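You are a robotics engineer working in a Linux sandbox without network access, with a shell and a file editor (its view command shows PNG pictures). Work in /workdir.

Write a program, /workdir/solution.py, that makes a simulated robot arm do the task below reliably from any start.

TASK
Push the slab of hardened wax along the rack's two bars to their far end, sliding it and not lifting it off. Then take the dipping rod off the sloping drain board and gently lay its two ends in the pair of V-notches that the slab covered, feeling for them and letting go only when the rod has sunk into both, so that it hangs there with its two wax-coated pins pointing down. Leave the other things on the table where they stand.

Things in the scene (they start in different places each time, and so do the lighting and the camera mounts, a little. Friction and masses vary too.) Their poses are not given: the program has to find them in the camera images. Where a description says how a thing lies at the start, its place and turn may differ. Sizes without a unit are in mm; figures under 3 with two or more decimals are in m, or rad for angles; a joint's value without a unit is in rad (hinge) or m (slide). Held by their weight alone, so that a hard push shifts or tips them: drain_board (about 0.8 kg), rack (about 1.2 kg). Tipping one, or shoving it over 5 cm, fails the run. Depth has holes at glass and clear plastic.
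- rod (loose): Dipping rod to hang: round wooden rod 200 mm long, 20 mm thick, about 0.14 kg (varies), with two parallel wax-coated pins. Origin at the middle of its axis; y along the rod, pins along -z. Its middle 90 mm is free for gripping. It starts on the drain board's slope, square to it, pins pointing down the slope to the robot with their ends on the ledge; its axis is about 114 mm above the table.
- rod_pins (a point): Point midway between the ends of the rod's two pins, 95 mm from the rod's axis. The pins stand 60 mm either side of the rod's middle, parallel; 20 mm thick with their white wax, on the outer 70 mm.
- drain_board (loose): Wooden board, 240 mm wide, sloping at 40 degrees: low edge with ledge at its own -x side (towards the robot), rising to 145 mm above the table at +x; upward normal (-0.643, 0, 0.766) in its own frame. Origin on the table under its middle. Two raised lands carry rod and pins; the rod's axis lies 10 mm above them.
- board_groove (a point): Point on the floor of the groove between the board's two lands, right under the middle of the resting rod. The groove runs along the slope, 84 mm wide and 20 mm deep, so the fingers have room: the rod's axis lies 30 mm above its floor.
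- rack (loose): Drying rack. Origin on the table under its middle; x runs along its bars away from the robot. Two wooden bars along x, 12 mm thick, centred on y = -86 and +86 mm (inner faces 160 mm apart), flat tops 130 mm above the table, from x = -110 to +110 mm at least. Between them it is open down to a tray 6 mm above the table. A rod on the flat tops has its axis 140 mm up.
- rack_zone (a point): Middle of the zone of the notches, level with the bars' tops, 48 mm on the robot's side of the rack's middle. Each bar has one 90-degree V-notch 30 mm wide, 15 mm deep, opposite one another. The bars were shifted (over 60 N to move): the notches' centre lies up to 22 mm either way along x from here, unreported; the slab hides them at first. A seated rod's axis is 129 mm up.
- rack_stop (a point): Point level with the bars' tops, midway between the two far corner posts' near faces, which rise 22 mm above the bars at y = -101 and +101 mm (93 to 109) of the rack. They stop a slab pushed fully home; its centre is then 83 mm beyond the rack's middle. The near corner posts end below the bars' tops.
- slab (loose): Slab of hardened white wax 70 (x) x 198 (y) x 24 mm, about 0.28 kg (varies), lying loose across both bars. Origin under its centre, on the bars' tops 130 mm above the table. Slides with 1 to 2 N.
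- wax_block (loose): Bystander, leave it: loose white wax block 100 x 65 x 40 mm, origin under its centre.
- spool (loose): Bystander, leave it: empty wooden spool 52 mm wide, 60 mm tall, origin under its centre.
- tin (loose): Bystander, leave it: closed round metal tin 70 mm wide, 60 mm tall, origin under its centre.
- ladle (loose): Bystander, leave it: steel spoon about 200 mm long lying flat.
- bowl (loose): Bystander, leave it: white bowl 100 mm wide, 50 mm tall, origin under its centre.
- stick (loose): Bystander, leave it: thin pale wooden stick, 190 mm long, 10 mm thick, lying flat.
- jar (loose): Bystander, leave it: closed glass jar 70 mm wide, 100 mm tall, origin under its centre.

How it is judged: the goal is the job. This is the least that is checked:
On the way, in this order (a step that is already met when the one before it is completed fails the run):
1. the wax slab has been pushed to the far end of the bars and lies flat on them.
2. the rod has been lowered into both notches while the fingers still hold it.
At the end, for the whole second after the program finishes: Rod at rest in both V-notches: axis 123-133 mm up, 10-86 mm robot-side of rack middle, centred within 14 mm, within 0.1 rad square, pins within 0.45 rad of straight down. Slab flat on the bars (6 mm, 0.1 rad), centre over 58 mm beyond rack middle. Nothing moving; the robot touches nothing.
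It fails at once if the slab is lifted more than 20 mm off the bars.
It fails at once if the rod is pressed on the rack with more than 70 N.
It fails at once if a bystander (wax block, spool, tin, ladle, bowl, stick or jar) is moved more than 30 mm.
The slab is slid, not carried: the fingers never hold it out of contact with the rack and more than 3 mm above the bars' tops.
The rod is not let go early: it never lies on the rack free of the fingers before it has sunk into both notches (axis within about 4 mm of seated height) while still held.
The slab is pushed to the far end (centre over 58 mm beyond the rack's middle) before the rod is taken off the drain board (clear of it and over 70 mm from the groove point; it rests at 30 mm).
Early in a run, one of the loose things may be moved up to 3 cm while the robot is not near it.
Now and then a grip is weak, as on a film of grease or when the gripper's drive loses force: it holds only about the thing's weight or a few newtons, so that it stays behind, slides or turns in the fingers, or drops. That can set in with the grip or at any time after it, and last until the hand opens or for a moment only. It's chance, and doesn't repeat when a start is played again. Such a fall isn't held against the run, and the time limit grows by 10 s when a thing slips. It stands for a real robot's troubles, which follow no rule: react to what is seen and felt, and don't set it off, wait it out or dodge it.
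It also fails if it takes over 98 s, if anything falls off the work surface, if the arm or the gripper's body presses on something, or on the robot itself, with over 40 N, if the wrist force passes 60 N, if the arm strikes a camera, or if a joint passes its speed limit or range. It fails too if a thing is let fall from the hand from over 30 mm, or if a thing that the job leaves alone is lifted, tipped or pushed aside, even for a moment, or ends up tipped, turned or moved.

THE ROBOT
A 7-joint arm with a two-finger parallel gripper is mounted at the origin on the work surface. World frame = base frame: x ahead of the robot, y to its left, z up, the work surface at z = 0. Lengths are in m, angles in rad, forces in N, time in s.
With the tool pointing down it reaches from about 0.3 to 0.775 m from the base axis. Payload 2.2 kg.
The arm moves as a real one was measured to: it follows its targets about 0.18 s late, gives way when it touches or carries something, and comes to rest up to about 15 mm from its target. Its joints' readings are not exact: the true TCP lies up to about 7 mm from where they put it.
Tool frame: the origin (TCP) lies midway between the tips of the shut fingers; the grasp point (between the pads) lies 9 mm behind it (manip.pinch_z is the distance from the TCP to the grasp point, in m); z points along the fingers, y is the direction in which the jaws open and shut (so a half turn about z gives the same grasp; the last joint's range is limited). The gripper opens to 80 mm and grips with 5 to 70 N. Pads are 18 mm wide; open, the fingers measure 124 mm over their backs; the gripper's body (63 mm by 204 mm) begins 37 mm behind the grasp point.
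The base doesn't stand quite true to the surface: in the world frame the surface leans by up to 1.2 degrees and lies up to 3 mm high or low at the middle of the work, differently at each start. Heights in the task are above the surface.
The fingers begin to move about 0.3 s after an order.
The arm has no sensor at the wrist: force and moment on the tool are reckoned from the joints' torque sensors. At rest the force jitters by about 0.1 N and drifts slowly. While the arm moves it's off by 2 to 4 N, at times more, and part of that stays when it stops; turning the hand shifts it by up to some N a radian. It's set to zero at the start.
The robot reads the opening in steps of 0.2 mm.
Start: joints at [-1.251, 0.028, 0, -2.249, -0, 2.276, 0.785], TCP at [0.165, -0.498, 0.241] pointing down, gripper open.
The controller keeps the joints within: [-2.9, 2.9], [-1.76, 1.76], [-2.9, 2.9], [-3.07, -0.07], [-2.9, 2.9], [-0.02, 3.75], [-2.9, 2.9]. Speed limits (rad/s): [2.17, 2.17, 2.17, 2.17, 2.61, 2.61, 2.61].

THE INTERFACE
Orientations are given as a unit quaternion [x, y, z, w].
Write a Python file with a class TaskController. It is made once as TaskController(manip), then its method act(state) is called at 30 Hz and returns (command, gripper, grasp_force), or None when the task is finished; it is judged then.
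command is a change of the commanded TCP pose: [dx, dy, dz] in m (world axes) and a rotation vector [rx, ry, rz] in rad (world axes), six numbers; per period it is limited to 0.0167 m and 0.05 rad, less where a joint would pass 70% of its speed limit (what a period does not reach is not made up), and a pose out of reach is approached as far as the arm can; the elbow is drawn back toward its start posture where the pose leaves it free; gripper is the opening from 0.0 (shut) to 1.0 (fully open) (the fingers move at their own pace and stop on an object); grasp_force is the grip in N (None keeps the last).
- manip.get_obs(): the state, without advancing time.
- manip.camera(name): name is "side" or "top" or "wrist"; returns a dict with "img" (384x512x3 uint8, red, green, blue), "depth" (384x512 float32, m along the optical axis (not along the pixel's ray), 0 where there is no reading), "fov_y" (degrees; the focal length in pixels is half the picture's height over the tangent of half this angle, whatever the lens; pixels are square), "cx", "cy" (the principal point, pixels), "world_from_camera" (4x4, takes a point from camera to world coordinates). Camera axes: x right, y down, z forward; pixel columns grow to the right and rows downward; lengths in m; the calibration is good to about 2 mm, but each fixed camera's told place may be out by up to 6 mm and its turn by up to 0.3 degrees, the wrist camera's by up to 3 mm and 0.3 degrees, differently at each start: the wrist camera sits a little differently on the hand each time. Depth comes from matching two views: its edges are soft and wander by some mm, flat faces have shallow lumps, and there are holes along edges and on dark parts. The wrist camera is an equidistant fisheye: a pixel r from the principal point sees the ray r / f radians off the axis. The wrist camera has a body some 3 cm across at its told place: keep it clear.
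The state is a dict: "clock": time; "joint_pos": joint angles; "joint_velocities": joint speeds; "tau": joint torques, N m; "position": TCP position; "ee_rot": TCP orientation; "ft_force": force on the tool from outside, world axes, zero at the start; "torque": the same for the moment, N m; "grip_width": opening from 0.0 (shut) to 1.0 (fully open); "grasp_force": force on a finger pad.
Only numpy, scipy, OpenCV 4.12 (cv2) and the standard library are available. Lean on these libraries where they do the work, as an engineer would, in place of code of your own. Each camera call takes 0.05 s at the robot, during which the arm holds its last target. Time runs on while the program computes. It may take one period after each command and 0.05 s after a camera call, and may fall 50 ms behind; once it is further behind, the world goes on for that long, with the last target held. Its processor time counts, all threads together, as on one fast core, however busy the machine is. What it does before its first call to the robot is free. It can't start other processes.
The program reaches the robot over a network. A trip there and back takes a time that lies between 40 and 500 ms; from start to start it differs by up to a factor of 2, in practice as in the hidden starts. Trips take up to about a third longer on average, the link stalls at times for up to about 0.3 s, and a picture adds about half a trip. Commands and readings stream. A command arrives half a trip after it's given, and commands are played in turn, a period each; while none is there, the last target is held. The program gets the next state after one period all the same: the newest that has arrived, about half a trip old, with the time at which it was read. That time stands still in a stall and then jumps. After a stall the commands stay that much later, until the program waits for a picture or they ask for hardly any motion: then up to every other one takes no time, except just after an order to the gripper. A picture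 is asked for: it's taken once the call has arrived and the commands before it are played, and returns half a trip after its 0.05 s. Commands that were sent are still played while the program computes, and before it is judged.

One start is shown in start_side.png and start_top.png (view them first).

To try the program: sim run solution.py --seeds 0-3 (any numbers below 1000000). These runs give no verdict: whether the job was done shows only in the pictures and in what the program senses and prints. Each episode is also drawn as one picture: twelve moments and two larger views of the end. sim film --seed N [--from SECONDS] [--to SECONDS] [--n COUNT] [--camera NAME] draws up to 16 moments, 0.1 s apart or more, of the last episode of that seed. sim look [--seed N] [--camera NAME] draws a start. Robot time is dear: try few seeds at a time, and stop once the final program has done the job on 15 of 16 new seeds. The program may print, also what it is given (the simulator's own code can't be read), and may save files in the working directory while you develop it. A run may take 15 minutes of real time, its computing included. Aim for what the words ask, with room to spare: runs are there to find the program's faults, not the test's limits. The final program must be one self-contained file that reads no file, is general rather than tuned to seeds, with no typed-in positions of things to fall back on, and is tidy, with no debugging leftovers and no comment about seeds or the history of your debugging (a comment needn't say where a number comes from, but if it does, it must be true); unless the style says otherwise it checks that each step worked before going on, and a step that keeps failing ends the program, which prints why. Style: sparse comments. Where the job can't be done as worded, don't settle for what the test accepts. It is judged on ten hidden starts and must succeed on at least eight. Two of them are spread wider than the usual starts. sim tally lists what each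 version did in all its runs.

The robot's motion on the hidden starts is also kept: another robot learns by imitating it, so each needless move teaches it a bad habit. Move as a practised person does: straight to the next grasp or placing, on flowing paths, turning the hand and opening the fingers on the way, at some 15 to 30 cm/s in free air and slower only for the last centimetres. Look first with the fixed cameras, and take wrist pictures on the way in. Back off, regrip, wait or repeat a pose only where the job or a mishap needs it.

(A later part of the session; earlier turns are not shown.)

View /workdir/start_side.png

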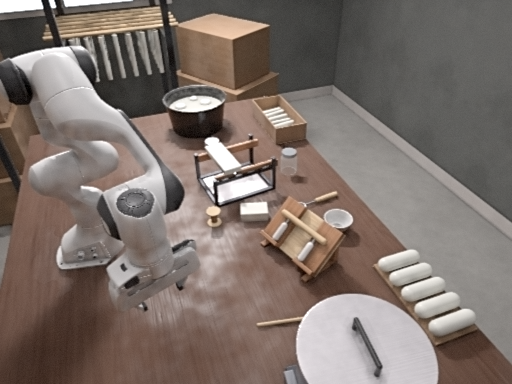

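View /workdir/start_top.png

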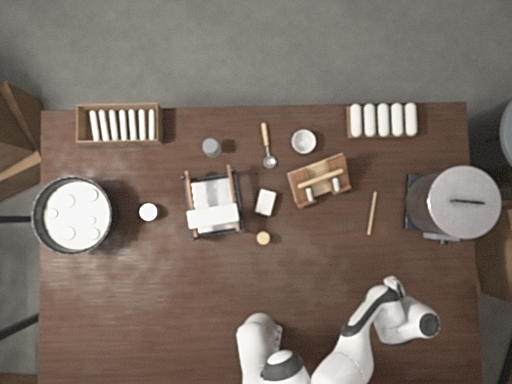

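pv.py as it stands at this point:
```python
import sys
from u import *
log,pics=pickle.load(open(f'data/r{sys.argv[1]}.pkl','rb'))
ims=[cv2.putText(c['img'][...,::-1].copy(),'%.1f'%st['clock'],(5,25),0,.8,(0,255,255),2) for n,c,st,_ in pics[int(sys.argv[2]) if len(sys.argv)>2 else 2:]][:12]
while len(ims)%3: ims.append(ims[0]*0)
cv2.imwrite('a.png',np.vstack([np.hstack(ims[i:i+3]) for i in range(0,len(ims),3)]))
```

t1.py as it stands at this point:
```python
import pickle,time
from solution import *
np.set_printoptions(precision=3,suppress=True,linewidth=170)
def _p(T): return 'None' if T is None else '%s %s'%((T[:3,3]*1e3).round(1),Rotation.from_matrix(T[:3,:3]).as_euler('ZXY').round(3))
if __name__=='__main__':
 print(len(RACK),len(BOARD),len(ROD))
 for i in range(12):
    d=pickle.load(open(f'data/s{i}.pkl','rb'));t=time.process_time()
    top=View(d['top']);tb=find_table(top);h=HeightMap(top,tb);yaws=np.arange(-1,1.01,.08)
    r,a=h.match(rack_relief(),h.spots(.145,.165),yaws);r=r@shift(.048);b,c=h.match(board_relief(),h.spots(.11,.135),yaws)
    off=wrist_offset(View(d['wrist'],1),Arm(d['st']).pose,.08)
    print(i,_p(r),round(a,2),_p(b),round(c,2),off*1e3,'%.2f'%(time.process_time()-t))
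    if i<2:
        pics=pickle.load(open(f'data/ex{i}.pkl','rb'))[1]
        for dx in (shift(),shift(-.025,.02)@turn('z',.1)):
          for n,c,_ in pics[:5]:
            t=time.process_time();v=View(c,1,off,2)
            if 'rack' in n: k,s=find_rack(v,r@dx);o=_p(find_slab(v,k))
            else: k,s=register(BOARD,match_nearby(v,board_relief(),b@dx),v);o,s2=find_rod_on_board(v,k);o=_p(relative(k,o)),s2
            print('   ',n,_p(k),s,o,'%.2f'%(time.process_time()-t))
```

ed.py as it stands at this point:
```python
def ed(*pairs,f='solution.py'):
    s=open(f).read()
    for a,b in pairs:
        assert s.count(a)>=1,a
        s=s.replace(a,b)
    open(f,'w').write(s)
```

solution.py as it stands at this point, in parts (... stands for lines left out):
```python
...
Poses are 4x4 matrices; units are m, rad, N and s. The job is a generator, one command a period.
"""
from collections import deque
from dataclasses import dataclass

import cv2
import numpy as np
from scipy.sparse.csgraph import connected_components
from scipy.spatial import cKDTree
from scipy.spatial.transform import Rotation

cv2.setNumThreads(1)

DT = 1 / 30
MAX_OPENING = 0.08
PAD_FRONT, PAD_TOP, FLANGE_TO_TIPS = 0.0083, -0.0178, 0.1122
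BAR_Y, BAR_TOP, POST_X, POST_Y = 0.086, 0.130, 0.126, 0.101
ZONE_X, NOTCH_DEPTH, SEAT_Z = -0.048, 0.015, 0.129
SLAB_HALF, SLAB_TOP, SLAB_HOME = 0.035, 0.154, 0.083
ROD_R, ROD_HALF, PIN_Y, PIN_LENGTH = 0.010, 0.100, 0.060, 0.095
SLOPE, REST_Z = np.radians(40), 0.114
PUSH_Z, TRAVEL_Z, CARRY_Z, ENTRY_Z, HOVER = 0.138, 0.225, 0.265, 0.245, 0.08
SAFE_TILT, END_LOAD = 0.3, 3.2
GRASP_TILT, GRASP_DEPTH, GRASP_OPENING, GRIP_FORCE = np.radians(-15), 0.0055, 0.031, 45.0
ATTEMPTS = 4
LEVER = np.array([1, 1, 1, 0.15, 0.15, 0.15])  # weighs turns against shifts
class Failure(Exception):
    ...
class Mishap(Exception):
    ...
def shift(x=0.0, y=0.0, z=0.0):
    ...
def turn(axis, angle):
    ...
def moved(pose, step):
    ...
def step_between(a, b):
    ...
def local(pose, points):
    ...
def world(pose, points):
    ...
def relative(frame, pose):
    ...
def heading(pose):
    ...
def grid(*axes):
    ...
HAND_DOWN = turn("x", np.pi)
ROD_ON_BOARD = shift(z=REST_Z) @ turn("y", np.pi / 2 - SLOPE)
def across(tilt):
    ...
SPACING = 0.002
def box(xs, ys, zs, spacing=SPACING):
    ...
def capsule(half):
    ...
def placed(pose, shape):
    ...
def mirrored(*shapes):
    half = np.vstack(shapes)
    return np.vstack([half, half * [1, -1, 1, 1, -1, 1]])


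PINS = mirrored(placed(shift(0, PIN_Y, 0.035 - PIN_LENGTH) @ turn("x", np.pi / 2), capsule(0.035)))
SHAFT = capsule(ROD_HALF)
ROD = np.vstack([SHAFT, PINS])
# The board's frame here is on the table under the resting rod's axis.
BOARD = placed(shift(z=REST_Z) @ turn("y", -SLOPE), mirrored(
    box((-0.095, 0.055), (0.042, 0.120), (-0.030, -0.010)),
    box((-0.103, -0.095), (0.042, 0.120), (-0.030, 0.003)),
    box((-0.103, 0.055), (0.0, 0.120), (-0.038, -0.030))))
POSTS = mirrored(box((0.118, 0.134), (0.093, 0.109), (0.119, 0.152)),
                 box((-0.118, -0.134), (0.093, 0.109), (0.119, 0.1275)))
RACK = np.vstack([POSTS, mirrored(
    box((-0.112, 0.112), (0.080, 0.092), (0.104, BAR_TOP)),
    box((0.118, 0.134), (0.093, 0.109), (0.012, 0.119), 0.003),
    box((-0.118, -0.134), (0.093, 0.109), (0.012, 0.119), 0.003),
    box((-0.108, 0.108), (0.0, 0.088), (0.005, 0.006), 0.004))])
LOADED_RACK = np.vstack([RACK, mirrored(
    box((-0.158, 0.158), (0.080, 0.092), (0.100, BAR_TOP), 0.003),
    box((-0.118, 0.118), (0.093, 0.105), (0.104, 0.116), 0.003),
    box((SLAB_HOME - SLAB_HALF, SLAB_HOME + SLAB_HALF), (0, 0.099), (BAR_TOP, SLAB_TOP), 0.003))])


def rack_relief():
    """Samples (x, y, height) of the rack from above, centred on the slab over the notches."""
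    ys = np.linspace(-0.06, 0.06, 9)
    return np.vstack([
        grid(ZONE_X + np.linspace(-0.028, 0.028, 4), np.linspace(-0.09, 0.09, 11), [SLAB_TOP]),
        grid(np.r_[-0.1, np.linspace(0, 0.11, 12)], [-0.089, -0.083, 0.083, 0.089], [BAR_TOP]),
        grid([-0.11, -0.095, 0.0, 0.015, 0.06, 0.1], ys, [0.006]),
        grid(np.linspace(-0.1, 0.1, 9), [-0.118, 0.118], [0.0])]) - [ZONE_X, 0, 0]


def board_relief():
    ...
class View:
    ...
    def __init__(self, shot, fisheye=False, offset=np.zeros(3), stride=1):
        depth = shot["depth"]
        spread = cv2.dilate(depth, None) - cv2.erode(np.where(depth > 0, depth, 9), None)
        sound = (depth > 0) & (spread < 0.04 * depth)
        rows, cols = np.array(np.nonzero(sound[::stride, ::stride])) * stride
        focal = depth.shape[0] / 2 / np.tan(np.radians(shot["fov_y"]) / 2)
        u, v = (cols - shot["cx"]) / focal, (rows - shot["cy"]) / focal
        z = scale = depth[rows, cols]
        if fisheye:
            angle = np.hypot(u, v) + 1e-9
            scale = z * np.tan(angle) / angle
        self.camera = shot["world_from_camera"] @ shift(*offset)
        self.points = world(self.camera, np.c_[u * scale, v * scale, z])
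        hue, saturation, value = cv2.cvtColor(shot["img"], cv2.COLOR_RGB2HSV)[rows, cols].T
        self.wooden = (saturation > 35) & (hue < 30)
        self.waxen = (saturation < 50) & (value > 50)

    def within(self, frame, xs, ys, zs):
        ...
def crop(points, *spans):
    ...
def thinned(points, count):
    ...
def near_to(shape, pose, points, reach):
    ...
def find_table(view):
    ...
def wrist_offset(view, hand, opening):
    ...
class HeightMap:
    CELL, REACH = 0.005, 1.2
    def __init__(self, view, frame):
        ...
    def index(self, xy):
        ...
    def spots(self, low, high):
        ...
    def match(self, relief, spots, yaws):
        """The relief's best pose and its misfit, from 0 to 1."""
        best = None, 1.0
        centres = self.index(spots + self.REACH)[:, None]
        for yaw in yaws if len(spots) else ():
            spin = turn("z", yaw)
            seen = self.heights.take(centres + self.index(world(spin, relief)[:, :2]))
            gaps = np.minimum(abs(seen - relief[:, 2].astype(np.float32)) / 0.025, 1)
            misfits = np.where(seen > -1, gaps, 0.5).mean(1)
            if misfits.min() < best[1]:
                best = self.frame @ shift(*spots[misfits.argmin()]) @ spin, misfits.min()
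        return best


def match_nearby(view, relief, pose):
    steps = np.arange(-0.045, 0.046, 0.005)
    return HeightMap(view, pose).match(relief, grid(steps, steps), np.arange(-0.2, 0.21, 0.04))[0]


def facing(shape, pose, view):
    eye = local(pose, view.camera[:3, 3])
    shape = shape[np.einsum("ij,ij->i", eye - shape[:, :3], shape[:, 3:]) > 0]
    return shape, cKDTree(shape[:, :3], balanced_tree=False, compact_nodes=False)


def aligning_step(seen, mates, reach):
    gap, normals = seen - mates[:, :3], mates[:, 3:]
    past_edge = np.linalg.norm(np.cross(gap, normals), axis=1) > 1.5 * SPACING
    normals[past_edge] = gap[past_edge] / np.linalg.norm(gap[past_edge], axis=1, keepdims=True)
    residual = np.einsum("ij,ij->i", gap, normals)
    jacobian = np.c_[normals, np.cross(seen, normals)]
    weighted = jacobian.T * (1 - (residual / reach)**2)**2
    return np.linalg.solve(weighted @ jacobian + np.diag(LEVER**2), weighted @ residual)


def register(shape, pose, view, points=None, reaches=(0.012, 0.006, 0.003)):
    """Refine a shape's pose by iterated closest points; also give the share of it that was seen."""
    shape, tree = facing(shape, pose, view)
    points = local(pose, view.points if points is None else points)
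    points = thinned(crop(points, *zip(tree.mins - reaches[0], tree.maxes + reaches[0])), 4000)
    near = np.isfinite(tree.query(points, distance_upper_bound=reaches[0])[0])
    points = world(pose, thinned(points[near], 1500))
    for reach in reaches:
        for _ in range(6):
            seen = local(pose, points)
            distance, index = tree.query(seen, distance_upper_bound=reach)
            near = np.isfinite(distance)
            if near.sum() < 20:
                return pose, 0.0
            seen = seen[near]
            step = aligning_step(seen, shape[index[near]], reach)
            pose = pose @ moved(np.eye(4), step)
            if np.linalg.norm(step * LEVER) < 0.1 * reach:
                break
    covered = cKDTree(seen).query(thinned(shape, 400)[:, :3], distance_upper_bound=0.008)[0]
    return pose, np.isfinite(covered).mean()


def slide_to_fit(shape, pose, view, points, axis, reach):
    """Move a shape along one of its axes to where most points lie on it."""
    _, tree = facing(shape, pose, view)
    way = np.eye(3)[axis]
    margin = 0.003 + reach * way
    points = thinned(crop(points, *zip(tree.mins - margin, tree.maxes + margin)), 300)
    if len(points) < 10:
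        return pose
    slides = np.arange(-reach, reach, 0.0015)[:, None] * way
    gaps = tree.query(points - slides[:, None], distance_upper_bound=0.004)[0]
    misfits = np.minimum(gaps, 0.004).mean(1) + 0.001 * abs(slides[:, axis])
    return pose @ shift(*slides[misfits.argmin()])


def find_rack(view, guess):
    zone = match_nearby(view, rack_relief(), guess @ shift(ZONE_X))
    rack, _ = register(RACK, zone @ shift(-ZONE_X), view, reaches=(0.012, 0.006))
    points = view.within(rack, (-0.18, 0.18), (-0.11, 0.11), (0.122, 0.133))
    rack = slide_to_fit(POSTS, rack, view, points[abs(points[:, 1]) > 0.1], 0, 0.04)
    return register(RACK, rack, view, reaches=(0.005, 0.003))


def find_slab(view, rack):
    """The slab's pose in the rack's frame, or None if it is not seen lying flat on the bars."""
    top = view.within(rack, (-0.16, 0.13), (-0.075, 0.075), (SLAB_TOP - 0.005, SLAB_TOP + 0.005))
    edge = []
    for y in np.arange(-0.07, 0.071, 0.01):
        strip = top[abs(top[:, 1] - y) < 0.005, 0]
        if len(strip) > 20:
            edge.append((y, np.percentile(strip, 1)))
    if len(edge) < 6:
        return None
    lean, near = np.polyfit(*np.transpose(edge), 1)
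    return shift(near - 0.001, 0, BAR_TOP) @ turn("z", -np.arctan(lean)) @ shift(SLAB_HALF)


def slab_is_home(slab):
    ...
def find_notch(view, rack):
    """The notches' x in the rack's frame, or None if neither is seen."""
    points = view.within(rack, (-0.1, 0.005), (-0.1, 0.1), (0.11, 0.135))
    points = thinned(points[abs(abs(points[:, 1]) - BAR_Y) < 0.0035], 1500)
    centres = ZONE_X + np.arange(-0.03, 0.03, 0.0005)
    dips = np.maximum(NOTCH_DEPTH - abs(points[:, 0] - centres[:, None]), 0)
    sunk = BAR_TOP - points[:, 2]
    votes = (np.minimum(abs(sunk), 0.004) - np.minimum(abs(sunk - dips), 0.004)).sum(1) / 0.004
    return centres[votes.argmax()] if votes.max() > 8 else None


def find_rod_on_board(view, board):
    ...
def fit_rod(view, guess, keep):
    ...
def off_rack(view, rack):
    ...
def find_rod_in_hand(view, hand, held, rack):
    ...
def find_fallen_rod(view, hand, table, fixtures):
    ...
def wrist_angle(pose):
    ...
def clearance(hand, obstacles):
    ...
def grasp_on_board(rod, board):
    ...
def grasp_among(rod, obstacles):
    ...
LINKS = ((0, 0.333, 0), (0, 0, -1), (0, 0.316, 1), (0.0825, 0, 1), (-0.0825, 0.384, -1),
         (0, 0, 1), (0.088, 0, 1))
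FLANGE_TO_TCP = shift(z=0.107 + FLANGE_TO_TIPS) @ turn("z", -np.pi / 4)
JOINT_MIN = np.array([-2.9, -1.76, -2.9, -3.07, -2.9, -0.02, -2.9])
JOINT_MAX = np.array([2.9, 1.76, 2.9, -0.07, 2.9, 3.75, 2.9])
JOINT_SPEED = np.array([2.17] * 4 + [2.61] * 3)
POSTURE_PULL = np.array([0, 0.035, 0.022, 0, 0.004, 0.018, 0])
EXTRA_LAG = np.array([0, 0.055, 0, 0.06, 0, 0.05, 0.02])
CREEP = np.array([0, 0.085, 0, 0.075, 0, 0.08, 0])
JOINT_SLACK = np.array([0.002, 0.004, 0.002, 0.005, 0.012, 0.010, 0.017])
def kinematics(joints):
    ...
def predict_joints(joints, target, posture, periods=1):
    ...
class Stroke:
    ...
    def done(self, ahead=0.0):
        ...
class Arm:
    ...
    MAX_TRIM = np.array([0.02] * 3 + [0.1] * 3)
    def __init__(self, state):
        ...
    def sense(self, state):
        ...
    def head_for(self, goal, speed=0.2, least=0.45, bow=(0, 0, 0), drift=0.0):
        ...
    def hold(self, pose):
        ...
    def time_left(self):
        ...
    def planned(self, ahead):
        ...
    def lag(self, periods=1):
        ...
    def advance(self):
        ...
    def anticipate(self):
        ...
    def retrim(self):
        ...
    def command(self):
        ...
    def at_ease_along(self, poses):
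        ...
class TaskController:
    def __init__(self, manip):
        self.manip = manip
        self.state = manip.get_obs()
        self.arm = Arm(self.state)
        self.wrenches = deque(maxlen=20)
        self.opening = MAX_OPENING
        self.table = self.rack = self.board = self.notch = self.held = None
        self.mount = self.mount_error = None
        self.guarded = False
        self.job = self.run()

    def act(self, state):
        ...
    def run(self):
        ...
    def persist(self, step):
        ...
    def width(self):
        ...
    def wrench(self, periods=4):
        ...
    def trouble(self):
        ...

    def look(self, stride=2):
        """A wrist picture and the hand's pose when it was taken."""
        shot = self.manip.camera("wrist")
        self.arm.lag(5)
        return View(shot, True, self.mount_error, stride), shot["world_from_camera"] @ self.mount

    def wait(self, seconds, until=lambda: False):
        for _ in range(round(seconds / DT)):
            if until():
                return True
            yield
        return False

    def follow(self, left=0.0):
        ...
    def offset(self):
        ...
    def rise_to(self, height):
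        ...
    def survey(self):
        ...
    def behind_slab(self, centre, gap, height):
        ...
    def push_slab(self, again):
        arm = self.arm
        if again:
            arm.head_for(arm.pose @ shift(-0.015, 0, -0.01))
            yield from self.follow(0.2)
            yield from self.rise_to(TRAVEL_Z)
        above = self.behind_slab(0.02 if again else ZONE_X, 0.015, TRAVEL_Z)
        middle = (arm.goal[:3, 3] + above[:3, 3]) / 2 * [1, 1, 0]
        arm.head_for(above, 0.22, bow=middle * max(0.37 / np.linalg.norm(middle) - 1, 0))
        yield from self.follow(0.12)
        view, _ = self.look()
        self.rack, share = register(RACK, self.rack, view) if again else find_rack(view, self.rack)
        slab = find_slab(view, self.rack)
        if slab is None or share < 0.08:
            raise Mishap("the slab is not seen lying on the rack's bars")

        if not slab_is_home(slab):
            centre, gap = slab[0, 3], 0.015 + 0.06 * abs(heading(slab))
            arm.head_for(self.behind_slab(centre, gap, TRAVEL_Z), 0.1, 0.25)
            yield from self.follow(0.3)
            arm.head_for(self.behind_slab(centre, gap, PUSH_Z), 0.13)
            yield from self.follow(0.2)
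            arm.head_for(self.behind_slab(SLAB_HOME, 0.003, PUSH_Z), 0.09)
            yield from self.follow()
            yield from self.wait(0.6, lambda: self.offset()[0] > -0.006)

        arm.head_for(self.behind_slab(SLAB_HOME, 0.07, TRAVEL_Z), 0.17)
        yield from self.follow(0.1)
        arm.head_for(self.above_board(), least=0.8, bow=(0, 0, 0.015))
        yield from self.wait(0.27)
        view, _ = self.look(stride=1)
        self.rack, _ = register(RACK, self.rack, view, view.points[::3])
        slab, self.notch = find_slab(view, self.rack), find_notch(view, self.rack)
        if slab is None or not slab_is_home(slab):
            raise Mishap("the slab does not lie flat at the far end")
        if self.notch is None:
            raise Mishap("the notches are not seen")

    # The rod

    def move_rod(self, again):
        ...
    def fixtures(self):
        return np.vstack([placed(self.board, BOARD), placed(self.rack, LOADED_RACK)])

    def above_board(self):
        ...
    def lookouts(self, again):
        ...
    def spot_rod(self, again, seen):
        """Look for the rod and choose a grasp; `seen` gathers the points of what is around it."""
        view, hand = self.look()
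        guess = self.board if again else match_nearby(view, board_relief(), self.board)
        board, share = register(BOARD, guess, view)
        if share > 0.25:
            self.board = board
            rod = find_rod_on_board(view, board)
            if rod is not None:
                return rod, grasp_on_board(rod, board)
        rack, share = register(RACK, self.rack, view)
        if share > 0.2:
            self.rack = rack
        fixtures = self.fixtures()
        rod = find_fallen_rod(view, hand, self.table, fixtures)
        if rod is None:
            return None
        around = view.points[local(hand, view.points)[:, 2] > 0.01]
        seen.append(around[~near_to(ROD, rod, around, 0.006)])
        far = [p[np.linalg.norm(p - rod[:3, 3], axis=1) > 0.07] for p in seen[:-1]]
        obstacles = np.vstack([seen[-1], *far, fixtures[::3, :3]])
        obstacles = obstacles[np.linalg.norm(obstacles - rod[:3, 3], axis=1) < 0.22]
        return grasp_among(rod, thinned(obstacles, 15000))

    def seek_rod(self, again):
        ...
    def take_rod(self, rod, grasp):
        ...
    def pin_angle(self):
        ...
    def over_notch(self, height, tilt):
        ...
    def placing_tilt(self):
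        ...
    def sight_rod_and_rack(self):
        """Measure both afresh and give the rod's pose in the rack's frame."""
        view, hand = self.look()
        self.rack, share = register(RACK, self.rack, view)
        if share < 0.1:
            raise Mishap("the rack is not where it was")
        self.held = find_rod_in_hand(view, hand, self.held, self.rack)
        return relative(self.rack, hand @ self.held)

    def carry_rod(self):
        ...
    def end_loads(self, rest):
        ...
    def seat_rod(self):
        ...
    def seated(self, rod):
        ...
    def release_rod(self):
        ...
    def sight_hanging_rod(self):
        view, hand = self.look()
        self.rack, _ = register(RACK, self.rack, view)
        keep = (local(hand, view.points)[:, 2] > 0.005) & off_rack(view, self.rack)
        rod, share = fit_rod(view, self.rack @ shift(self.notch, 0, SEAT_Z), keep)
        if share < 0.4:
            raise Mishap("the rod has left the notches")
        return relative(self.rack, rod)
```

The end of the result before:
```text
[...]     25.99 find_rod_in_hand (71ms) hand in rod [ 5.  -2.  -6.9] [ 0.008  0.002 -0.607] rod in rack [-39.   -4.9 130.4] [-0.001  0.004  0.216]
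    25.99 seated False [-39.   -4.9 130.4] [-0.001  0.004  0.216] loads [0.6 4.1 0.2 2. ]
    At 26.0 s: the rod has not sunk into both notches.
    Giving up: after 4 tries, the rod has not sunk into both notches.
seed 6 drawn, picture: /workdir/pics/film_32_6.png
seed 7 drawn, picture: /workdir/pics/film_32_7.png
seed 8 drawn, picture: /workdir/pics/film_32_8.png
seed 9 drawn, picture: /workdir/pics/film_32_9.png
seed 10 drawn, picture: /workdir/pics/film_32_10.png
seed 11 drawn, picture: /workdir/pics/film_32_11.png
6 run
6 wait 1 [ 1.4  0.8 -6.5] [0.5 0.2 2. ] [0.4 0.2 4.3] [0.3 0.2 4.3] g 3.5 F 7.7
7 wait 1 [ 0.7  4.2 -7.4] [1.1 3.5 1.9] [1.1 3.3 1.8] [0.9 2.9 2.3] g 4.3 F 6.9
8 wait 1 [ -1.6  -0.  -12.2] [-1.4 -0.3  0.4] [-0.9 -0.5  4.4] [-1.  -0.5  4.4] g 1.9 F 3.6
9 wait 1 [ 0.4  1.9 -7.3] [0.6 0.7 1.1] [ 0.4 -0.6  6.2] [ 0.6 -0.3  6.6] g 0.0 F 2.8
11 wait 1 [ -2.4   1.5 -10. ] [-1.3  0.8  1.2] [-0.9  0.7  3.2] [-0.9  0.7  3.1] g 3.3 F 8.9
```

```bash
cd /workdir; mkdir -p old; for s in 1 2 3 4 5 6 7 8 9 10 11; do cp data/r$s.pkl old/; done; python3 pv.py 10 0; cat > t3.py <<'E'
from t1 import *
from t1 import _p
log,pics=pickle.load(open('data/r10.pkl','rb'));n,c,st,k=pics[2]
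v=View(c,1,k['mount_error'],2);z=k['rack']@shift(ZONE_X);print(_p(z))
for r in(.045,.07):
  s=np.arange(-r,r+.001,.005);a,b=HeightMap(v,z).match(rack_relief(),grid(s,s),np.arange(-.4,.41,.04));print(_p(a),b)
E
python3 t3.py
```

View /workdir/a.png

```text
[ 479.9 -190.   -10.4] [0.12  0.013 0.013]
[ 476.3 -160.2  -10.1] [0.28  0.015 0.011] 0.5583957
[ 477.1 -124.9   -9.7] [0.12  0.013 0.013] 0.55420655
```

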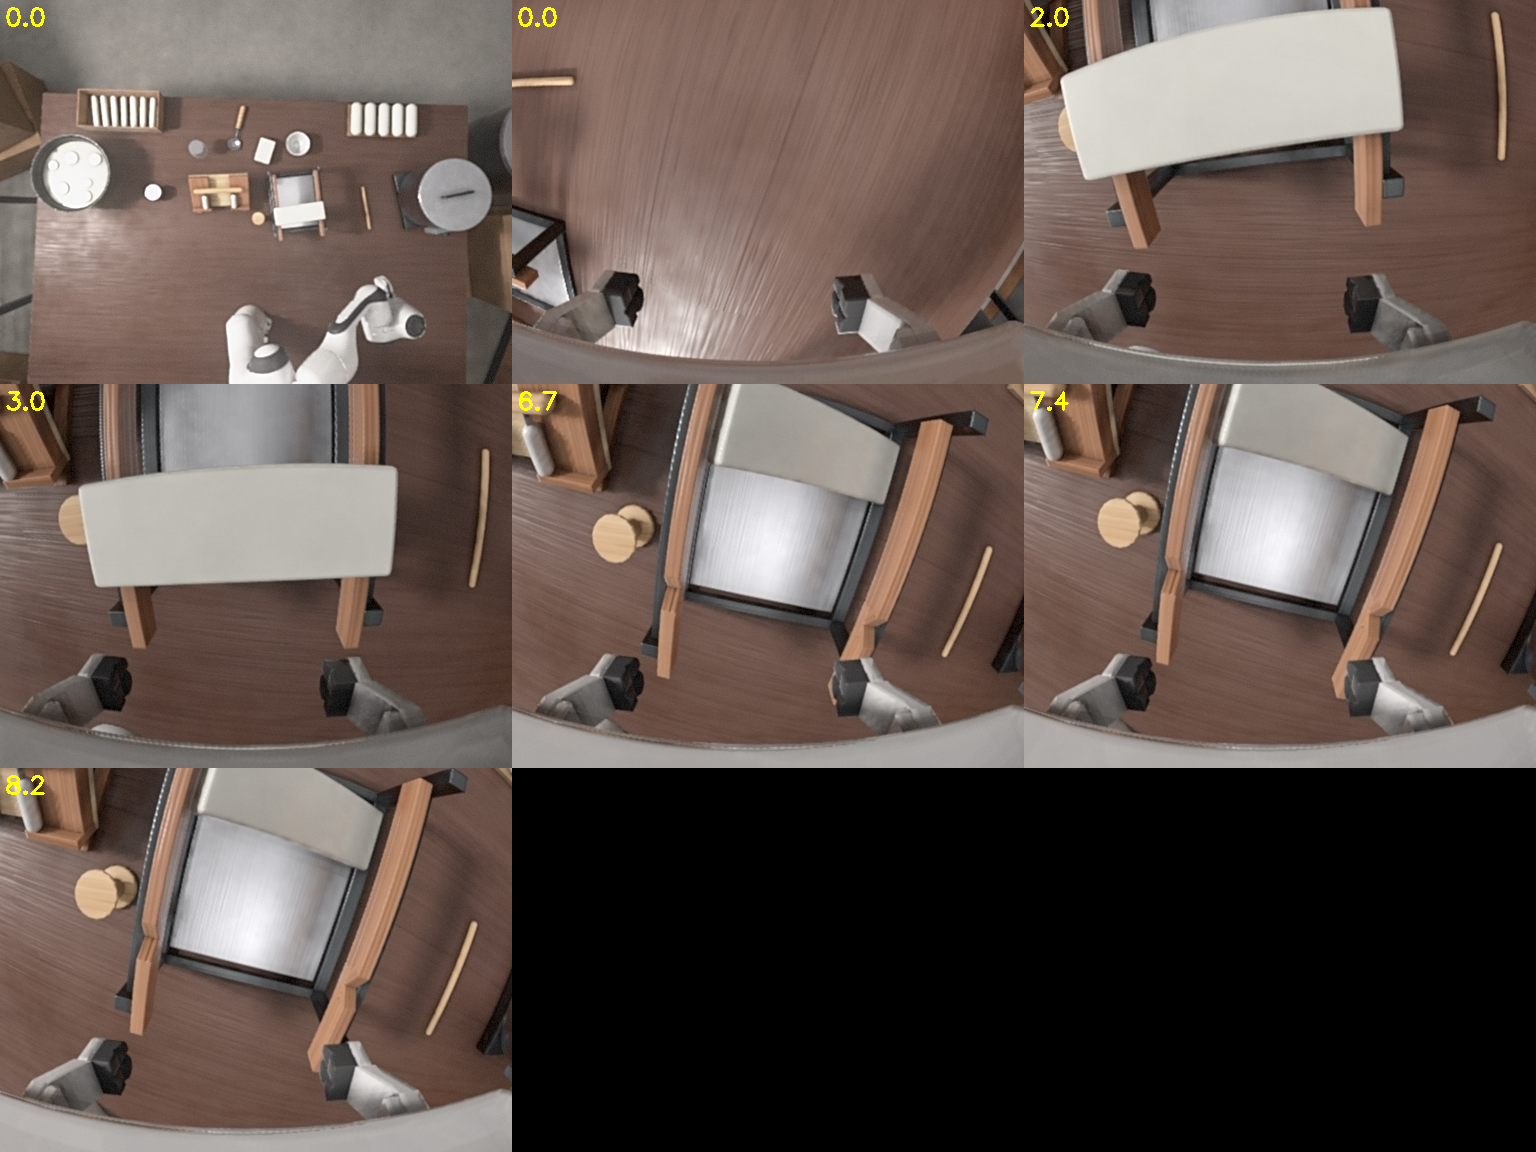

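```bash
cd /workdir; python3 - <<'E'
from ed import ed
s=open('solution.py').read()
def between(a,b): return s[s.index(a):s.index(b)] if b else s[s.index(a):]
ed((between('RACK = np.vstack([POSTS','def rack_relief'),'''FRAME = np.vstack([POSTS, mirrored(
    box((0.118, 0.134), (0.093, 0.109), (0.012, 0.119), 0.003),
    box((-0.118, -0.134), (0.093, 0.109), (0.012, 0.119), 0.003),
    box((-0.118, 0.118), (0.093, 0.109), (0.0115, 0.012), 0.003),
    box((-0.118, -0.134), (0.0, 0.093), (0.0115, 0.012), 0.003),
    box((-0.108, 0.108), (0.0, 0.088), (0.005, 0.006), 0.004))])
# Until the notches are found, the bars are drawn as far as they may reach either way.
RACK = np.vstack([FRAME, mirrored(box((-0.158, 0.158), (0.080, 0.092), (0.104, BAR_TOP)))])
SLAB = box((-SLAB_HALF, SLAB_HALF), (-0.099, 0.099), (0, SLAB_TOP - BAR_TOP), 0.003)


def notch_dip(x, notch):
    return np.maximum(NOTCH_DEPTH - abs(x - notch), 0)


def cleared_rack(notch, slab):
    """The rack with its notches and the pushed slab where they were found."""
    bar = box(notch - ZONE_X + np.array([-0.134, 0.134]), (0.080, 0.092), (0.104, BAR_TOP))
    dip = notch_dip(bar[:, 0], notch)
    bar[:, 2] = np.minimum(bar[:, 2], BAR_TOP - dip)
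    sloping = (dip > 0) & (bar[:, 5] > 0)
    bar[sloping, 3] = np.sign(notch - bar[sloping, 0])
    bar[sloping, 3:] /= np.sqrt(2)
    return np.vstack([FRAME, mirrored(bar), placed(slab, SLAB)])


'''),
('np.maximum(NOTCH_DEPTH - abs(points[:, 0] - centres[:, None]), 0)','notch_dip(points[:, 0], centres[:, None])'),
('''        spread = cv2.dilate(depth, None) - cv2.erode(np.where(depth > 0, depth, 9), None)
''','''        self.nearest = cv2.erode(np.where(depth > 0, depth, 9), None)
        spread = cv2.dilate(depth, None) - self.nearest
'''),
('''        z = scale = depth''','''        self.focal, self.centre = focal, np.array([shot["cx"], shot["cy"]])
        z = scale = depth'''),
('''

def crop(''','''
    def sees_through(self, points):
        """How many of the points a wrist picture shows to be empty space."""
        x, y, z = local(self.camera, points).T
        radius = np.hypot(x, y) + 1e-9
        pixels = self.centre + self.focal * np.c_[x, y] * (np.arctan2(radius, z) / radius)[:, None]
        depth = map_coordinates(self.nearest, pixels.T[::-1], order=0)
        return ((depth > z + 0.01) & (depth < 9)).sum()


def crop('''),
('from scipy.sparse','from scipy.ndimage import map_coordinates\nfrom scipy.sparse'),
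(between('    covered = cKD','def slide_to_fit'),'''    samples = thinned(shape, 500)[:, :3]
    covered = near_to(seen, np.eye(4), samples, 0.008)
    refuted = view.sees_through(world(pose, samples))
    REF.append(round(refuted / max(covered.sum(), 1), 2))
    return pose, covered.mean() if refuted < 0.35 * covered.sum() else 0.0


'''),
('def aligning_step','REF = []\ndef aligning_step'),
('''; also give the share of it that was seen."""''','''.

    Also gives the share of the shape that is seen there, or zero if the picture refutes the pose.
    """'''),
(between('def match_nearby','def facing'),'''def match_nearby(view, relief, guess):
    """The relief's pose within a few centimetres of a guess, on the table as this view has it."""
    table = find_table(view)
    level = relative(table, guess)
    level = table @ shift(*level[:2, 3]) @ turn("z", heading(level))
    steps = np.arange(-0.055, 0.056, 0.005)
    return HeightMap(view, level).match(relief, grid(steps, steps), np.arange(-0.28, 0.3, 0.04))[0]


'''),
('''best = None, 1.0''','''best = None, np.inf'''),
(between('def find_rack(','def find_slab'),'''def find_rack(view, guess):
    """The rack's pose, with the slab over its notches or pushed away, and the share of it seen."""
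    zone = match_nearby(view, rack_relief(), guess @ shift(ZONE_X))
    for start in (zone @ shift(-ZONE_X), guess):
        rack, _ = register(RACK, start, view, reaches=(0.012, 0.006))
        points = view.within(rack, (-0.2, 0.2), (-0.11, 0.11), (0.122, 0.133))
        rack = slide_to_fit(POSTS, rack, view, points[abs(points[:, 1]) > 0.097], 0, 0.06)
        rack, share = register(RACK, rack, view, reaches=(0.005, 0.003))
        if share > 0.12:
            return rack
    raise Mishap("the rack is not seen")


'''),
(', and the share of it seen."""\n    zone','."""\n    zone'),
('''        self.rack, share = register(RACK, self.rack, view) if again else find_rack(view, self.rack)''','''        self.rack = find_rack(view, self.rack)'''),
('slab is None or share < 0.08','slab is None or abs(heading(slab)) > 0.35'),
('''        self.rack, _ = register(RACK, self.rack, view, view.points[::3])''','''        self.track_rack(view)'''),
('''        self.rack, _ = register(RACK, self.rack, view)
''','''        self.track_rack(view)
'''),
('''        self.rack, share = register(RACK, self.rack, view)
        if share < 0.1:
            raise Mishap("the rack is not where it was")
''','''        self.track_rack(view)
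'''),
('''    def wait(self''','''    def track_rack(self, view):
        rack, share = register(self.rack_shape, self.rack, view)
        self.rack = rack if share > 0.1 else find_rack(view, self.rack)

    def wait(self'''),
('rack, share = register(RACK, self.rack, view)','rack, share = register(self.rack_shape, self.rack, view)'),
('placed(self.rack, LOADED_RACK)','placed(self.rack, self.rack_shape)'),
('        self.guarded = False\n','        self.rack_shape = RACK\n        self.guarded = False\n'),
('''are not seen")

''','''are not seen")
        self.rack_shape = cleared_rack(self.notch, slab)

'''))
E
cat > t3.py <<'E'
from t1 import *
from t1 import _p
import solution as S,sys
rng=np.random.default_rng(0)
for s in range(1,12):
    log,pics=pickle.load(open(f'old/r{s}.pkl','rb'));n,c,st,k=pics[2];me=k['mount_error'];REF.clear()
    v=View(c,1,me,2);r=find_rack(v,k['rack']);print(s,_p(r),REF[-1],_p(find_slab(v,r)))
    E=[]
    for j in range(8):
        a=rng.uniform(0,7);g=k['rack']@shift(.03*np.cos(a),.03*np.sin(a))@turn('z',rng.uniform(-.15,.15))
        try:E.append(step_between(r,find_rack(v,g)))
        except Mishap: print('   FAIL')
    print('    perturbed',abs(np.array(E)).max(0)*1e3, 'wrong:',[(register(RACK,r@d,v,None,(.003,))[1].__round__(2),float(REF[-1])) for d in(turn('z',.2),shift(y=.02))])
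    if s==10: continue
    i=3 if s!=6 else 3
    v=View(pics[i][1],1,me,1);r,sh=register(RACK,r,v);sl=find_slab(v,r);no=find_notch(v,r);print('   ',_p(r),sh,REF[-1],_p(sl),no)
    if no is None: continue
    M=cleared_rack(no,sl)
    for n,c,st,k in pics[5:]:
        v=View(c,1,me,2);hand=c['world_from_camera']@k['mount']
        if abs(relative(r,hand)[1,3])>.05: continue
        t=time.process_time();r,sh=register(M,r,v);t=time.process_time()-t;ref=REF[-1];n2=find_notch(v,r)
        if k['held'] is not None: rod=hand@find_rod_in_hand(v,hand,k['held'],r)
        else: rod,_=fit_rod(v,r@shift(no,0,.129),(local(hand,v.points)[:,2]>.005)&off_rack(v,r))
        print('      %.1f %dms'%(st['clock'],t*1e3),_p(r),sh,ref,'dn',n2 and round((n2-no)*1e3,1),'held' if k['held'] is not None else 'free',_p(relative(r@shift(no),rod)),*REF[-2:])
        if k['held'] is None or st['clock']>21: break
E
OMP_NUM_THREADS=1 python3 t3.py
```

```text
1 [489.1 124.2   5.8] [-0.035 -0.011  0.001] 0.05 [-48.9  -0.2 130. ] [-0.005  0.     0.   ]
    perturbed [0.427 0.055 0.08  0.638 0.721 0.934] wrong: [(0.0, 0.92), (0.0, 1.68)]
    [488.  124.3   4.1] [-0.036 -0.01  -0.   ] 0.494 0.07 [ 88.9  -1.7 130. ] [-0.048  0.     0.   ] -0.06299999999999999
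      12.7 33ms [486.4 125.4   5.6] [-0.036 -0.009  0.001] 0.534 0.03 dn 1.0 held [  2.3 -18.8 246.7] [ 0.034 -0.009  0.415] 0.02 0.03
      13.6 33ms [484.1 129.4   5.2] [-0.032 -0.002  0.003] 0.47 0.04 dn None held [ -5.8  -1.2 159.9] [-0.001  0.002  0.402] 0.01 0.02
      15.1 34ms [482.4 130.2   4.6] [-0.033  0.     0.006] 0.382 0.02 dn 0.5 held [  3.   -3.1 130.5] [0.007 0.    0.392] 0.0 0.0
      16.5 34ms [484.9 128.6   5.3] [-0.032 -0.003  0.003] 0.54 0.05 dn 1.0 free [  1.1  -2.6 129.1] [ 0.003 -0.    -0.142] 0.05 0.01
2 [ 463.7 -285.3   -2.1] [-0.179 -0.008 -0.005] 0.26 [-47.5   0.4 130. ] [0.01 0.   0.  ]
    perturbed [0.248 0.142 0.043 0.792 1.05  0.894] wrong: [(0.0, 1.0), (0.0, 2.29)]
    [ 466.6 -284.9   -2.1] [-0.178 -0.007 -0.01 ] 0.468 0.16 [ 80.  -0. 130.] [-0.  0.  0.] -0.026999999999999955
      12.1 35ms [ 467.1 -283.4   -0.9] [-0.181  0.001 -0.014] 0.488 0.05 dn 1.0 held [ -7.7  14.  247. ] [ 0.001 -0.017  0.336] 0.04 0.03
      13.1 30ms [ 465.6 -282.7   -1.1] [-0.179 -0.    -0.01 ] 0.41 0.06 dn None held [ -7.5  -3.3 158.9] [-0.007 -0.01   0.344] 0.03 0.04
      16.3 36ms [ 467.9 -283.6   -1. ] [-0.177 -0.001 -0.01 ] 0.34 0.19 dn 1.0 held [  1.9  -0.2 130. ] [ 0.008 -0.011  0.293] 0.02 0.03
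      17.9 29ms [ 468.5 -283.9   -0.9] [-0.176  0.001 -0.01 ] 0.524 0.06 dn 1.0 free [  1.   -0.6 129.2] [ 0.    -0.001  0.028] 0.03 0.02
3 [574.6 210.7   4. ] [-0.134  0.006 -0.038] 0.1 [-47.7   1.2 130. ] [0.034 0.    0.   ]
    perturbed [0.365 0.083 0.055 1.015 0.344 1.07 ] wrong: [(0.0, 1.07), (0.0, 1.73)]
    [574.5 209.4   2.2] [-0.137  0.004 -0.038] 0.482 0.1 [ 84.   -0.3 130. ] [-0.008  0.     0.   ] -0.05699999999999998
      14.1 35ms [567.5 214.8   1.9] [-0.128  0.012 -0.026] 0.514 0.03 dn 1.0 held [ -1.4 -21.2 242.4] [-0.009 -0.034 -0.115] 0.06 0.05
      15.2 28ms [567.1 215.3   1.7] [-0.127  0.013 -0.026] 0.464 0.03 dn 1.5 held [ -4.8  -0.3 161.2] [-0.002  0.008  0.025] 0.04 0.04
      17.4 32ms [565.7 215.    0.9] [-0.129  0.013 -0.022] 0.426 0.02 dn 1.0 held [  1.7   0.3 129.2] [ 0.005 -0.003 -0.019] 0.02 0.01
      18.8 28ms [566.8 215.5   1.5] [-0.127  0.013 -0.024] 0.538 0.04 dn 1.5 free [  1.5   0.3 128.9] [-0.001  0.001 -0.02 ] 0.04 0.05
4 [ 490.3 -261.4    8.5] [-0.126 -0.023  0.005] 0.23 [-47.8  -0.4 130. ] [-0.013  0.     0.   ]
    perturbed [0.075 0.129 0.033 0.868 0.91  0.48 ] wrong: [(0.0, 1.12), (0.0, 1.96)]
    [ 493.3 -262.     8.1] [-0.129 -0.023  0.005] 0.444 0.14 [ 78.7   0.2 130. ] [0.005 0.    0.   ] -0.027499999999999955
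      12.6 27ms [ 492.9 -261.2    9.1] [-0.129 -0.022  0.003] 0.466 0.06 dn 1.0 held [ -8.8   7.6 245. ] [-0.012  0.001  0.326] 0.04 0.06
      13.6 28ms [ 492.4 -260.     9. ] [-0.127 -0.024  0.005] 0.4 0.02 dn None held [ -5.2  -3.9 155.9] [ 0.002 -0.011  0.341] 0.03 0.01
      17.2 33ms [ 493.8 -260.     8.8] [-0.128 -0.024  0.005] 0.306 0.03 dn 1.5 held [  1.5  -1.3 129. ] [ 0.001 -0.     0.293] 0.05 0.03
      18.6 33ms [ 493.2 -261.4    8.8] [-0.132 -0.023  0.007] 0.452 0.07 dn 1.5 free [  1.5  -0.7 128.9] [0.001 0.002 0.024] 0.04 0.02
5 [502.7 292.8   8.2] [-0.185  0.015 -0.014] 0.14 [-47.6   1.  130. ] [0.03 0.   0.  ]
    perturbed [0.245 0.219 0.059 0.846 0.531 1.929] wrong: [(0.0, 0.96), (0.0, 1.98)]
    [502.1 292.2   6.6] [-0.186  0.015 -0.02 ] 0.506 0.06 [ 84.9  -0.3 130. ] [-0.008  0.     0.   ] -0.051499999999999976
      15.2 24ms [496.6 297.5   6.8] [-0.177  0.026 -0.01 ] 0.488 0.04 dn 1.0 held [ -3.4  -6.7 241.2] [-0.017 -0.02   0.083] 0.05 0.04
      16.4 22ms [494.6 297.7   6.3] [-0.176  0.029 -0.006] 0.438 0.04 dn 1.0 held [ -2.8  -5.  156.7] [-0.004 -0.011  0.103] 0.05 0.04
      20.0 20ms [494.  298.5   6. ] [-0.18   0.03  -0.003] 0.364 0.05 dn None held [  1.    3.6 129.3] [ 0.005 -0.002  0.026] 0.02 0.0
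      21.6 20ms [495.3 298.7   6.4] [-0.174  0.03  -0.005] 0.514 0.06 dn None free [  1.1   4.8 129.3] [ 0.001 -0.001  0.026] 0.03 0.01
6 [ 512.9 -131.3    5.7] [-0.065 -0.014  0.009] 0.05 [-51.4   0.7 130. ] [0.02 0.   0.  ]
    perturbed [0.902 0.201 0.091 1.13  0.978 0.662] wrong: [(0.0, 1.51), (0.0, 1.57)]
    [ 513.1 -132.     5.6] [-0.068 -0.014  0.003] 0.498 0.04 [ 83.4   0.1 130. ] [0.003 0.    0.   ] -0.06649999999999999
      10.7 32ms [ 513.3 -129.9    6.8] [-0.066 -0.009  0.002] 0.452 0.04 dn None held [  1.7  20.1 247.2] [-0.007 -0.     0.337] 0.01 0.01
      11.7 33ms [ 512.5 -127.8    6.8] [-0.061 -0.008  0.004] 0.46 0.05 dn 0.5 held [ -1.2  -4.4 156.6] [-0.01  -0.001  0.326] 0.0 0.0
      14.6 36ms [ 512.3 -128.     6.4] [-0.07  -0.01   0.005] 0.402 0.01 dn 0.0 held [ 19.4  -1.5 140.2] [ 0.013 -0.001  0.282] 0.0 0.0
      15.8 38ms [ 512.3 -132.6    6.1] [-0.07  -0.014  0.005] 0.474 0.06 dn 0.0 held [ 18.7   5.9 271. ] [0.04  0.068 0.311] 0.01 0.01
      16.8 38ms [ 512.9 -127.9    6.6] [-0.065 -0.009  0.003] 0.464 0.03 dn 0.5 held [ 12.1  -8.3 155.6] [-0.017 -0.004  0.336] 0.0 0.01
      20.3 33ms [ 511.9 -127.1    5.8] [-0.064 -0.008  0.006] 0.398 0.06 dn 0.5 held [ 19.9  -2.2 139.9] [-0.001 -0.002  0.292] 0.02 0.01
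      21.8 31ms [ 512.9 -131.6    6.3] [-0.068 -0.013  0.004] 0.512 0.07 dn None held [ -1.   10.9 247.2] [0.021 0.026 0.393] 0.02 0.01
7 [466.8 317.9   9.3] [ 0.133  0.008 -0.023] 0.32 [-49.1   0.1 130. ] [0.003 0.    0.   ]
    perturbed [0.437 0.106 0.025 0.771 0.434 1.027] wrong: [(0.0, 1.12), (0.0, 2.5)]
    [468.6 316.8   8. ] [ 0.129  0.008 -0.029] 0.472 0.13 [ 81.5  -0.  130. ] [-0.001  0.     0.   ] -0.023999999999999952
      14.4 33ms [465.5 319.6   8.7] [ 0.133  0.014 -0.031] 0.486 0.08 dn 1.0 held [ -9.6  -9.6 247.2] [0.016 0.008 0.177] 0.01 0.03
      15.6 34ms [462.3 320.3   8. ] [ 0.138  0.018 -0.025] 0.38 0.09 dn 1.0 held [  1.9   2.1 161.7] [-0.006  0.005  0.189] 0.01 0.01
      18.5 43ms [470.7 321.3   7.5] [ 0.141  0.017 -0.02 ] 0.326 0.15 dn 0.5 held [  0.9   2.2 129.5] [-0.004  0.005  0.145] 0.0 0.0
      20.3 34ms [472.1 322.8   8.2] [ 0.136  0.018 -0.023] 0.454 0.07 dn 0.5 free [  0.6   1.9 129.4] [ 0.007 -0.002  0.104] 0.04 0.05
8 [ 464.  -205.2    3.2] [-0.051 -0.024  0.004] 0.09 [-49.8  -0.1 130. ] [-0.004  0.     0.   ]
    perturbed [0.171 0.144 0.078 0.44  0.709 1.049] wrong: [(0.0, 1.21), (0.0, 1.77)]
    [ 464.7 -205.5    3.7] [-0.052 -0.023 -0.002] 0.468 0.06 [ 80.9  -0.1 130. ] [-0.002  0.     0.   ] -0.05749999999999998
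      14.1 40ms [ 465.8 -203.2    4.9] [-0.055 -0.015 -0.007] 0.446 0.05 dn None held [ -2.   20.9 249.2] [-0.021 -0.001  0.331] 0.01 0.03
      15.0 35ms [ 464.6 -201.6    4.7] [-0.054 -0.016 -0.005] 0.454 0.04 dn None held [ -4.5  -5.2 155.1] [ 0.006 -0.009  0.326] 0.0 0.02
      17.2 31ms [ 463.8 -201.4    4.3] [-0.054 -0.017 -0.002] 0.37 0.03 dn 0.5 held [  0.7   0.1 129.2] [ 0.002 -0.     0.28 ] 0.04 0.02
      19.0 34ms [ 463.9 -203.1    4.4] [-0.055 -0.016 -0.003] 0.516 0.05 dn 1.0 free [  0.9   0.8 129.3] [ 0.003 -0.001  0.022] 0.04 0.06
9 [562.4  87.4   4. ] [ 0.167 -0.022 -0.002] 0.09 [-51.2   0.8 130. ] [0.022 0.    0.   ]
    perturbed [0.251 0.114 0.069 0.935 0.644 1.45 ] wrong: [(0.0, 0.93), (0.0, 1.91)]
    [561.1  86.8   2.7] [ 0.166 -0.021 -0.003] 0.48 0.08 [ 83.3  -0.1 130. ] [-0.004  0.     0.   ] -0.05449999999999998
      11.8 28ms [558.9  89.9   3.5] [ 0.169 -0.013 -0.   ] 0.502 0.05 dn 0.5 held [  2.6 -21.1 249.8] [-0.003 -0.019  0.335] 0.02 0.04
      12.8 26ms [557.4  92.7   3.5] [ 0.17  -0.009 -0.001] 0.444 0.04 dn 1.0 held [  0.4  -1.8 159.4] [-0.     0.004  0.322] 0.01 0.02
      16.5 26ms [559.6  93.6   2.4] [ 0.171 -0.008  0.001] 0.364 0.04 dn 1.0 held [ 12.2  -0.4 138.2] [0.002 0.002 0.29 ] 0.0 0.01
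      17.8 32ms [562.3  90.6   3.2] [ 0.171 -0.013 -0.   ] 0.49 0.04 dn 1.0 held [  9.   -3.2 248.6] [-0.009  0.     0.321] 0.02 0.01
      18.7 36ms [560.4  93.4   3.5] [ 0.171 -0.009 -0.001] 0.396 0.02 dn 0.5 held [  8.3  -0.  139.5] [-0.004  0.011  0.284] 0.01 0.02
      19.6 35ms [571.   96.6   3.2] [ 0.172 -0.007 -0.001] 0.362 0.02 dn 1.5 held [  3.5   0.3 130.3] [-0.     0.006  0.234] 0.01 0.02
      21.5 23ms [572.3  95.8   3.7] [ 0.173 -0.008 -0.001] 0.51 0.04 dn 2.0 free [  1.7   1.2 128.8] [ 0.001 -0.001  0.065] 0.07 0.06
10 [ 528.1 -191.2    4.1] [ 0.139 -0.008  0.008] 0.06 [-47.1   1.2 130. ] [0.035 0.    0.   ]
    perturbed [0.248 0.142 0.046 1.077 0.609 0.967] wrong: [(0.0, 1.1), (0.0, 1.56)]
11 [ 466.1 -293.5    1. ] [-0.146 -0.029 -0.012] 0.25 [-45.8   0.7 130. ] [0.02 0.   0.  ]
    perturbed [0.332 0.109 0.059 0.674 0.796 1.344] wrong: [(0.0, 1.32), (0.0, 1.93)]
    [ 467.8 -294.     1.7] [-0.147 -0.029 -0.017] 0.452 0.12 [ 80.2  -0.2 130. ] [-0.005  0.     0.   ] -0.039999999999999966
      12.4 31ms [ 469.2 -291.6    2.5] [-0.148 -0.022 -0.022] 0.486 0.07 dn None held [ -6.   10.1 246.8] [-0.008 -0.016  0.318] 0.02 0.02
      13.4 31ms [ 468.2 -290.5    2.1] [-0.144 -0.022 -0.021] 0.44 0.05 dn 1.5 held [  7.8  -3.5 157.4] [-0.006 -0.013  0.332] 0.0 0.02
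      15.1 31ms [ 468.  -290.     1.9] [-0.145 -0.022 -0.019] 0.384 0.03 dn 1.5 held [ 13.5  -4.  139.2] [-0.007  0.003  0.286] 0.01 0.01
      16.1 36ms [ 468.7 -293.1    1.9] [-0.151 -0.022 -0.017] 0.498 0.04 dn 0.0 held [ 18.4  -2.3 270.5] [0.021 0.024 0.144] 0.02 0.01
      17.1 33ms [ 465.8 -291.1    1.7] [-0.147 -0.023 -0.012] 0.396 0.04 dn 1.5 held [  8.2   1.9 160.3] [0.002 0.01  0.099] 0.0 0.0
      20.7 35ms [ 468.2 -292.4    0.7] [-0.142 -0.02  -0.008] 0.402 0.03 dn 1.0 held [ 11.8  -0.4 137.9] [-0.007  0.006  0.063] 0.01 0.01
      22.4 35ms [ 472.8 -295.4    2.4] [-0.143 -0.023 -0.018] 0.464 0.07 dn 1.0 held [  7.7   5.6 230.8] [0.009 0.02  0.213] 0.02 0.01
```

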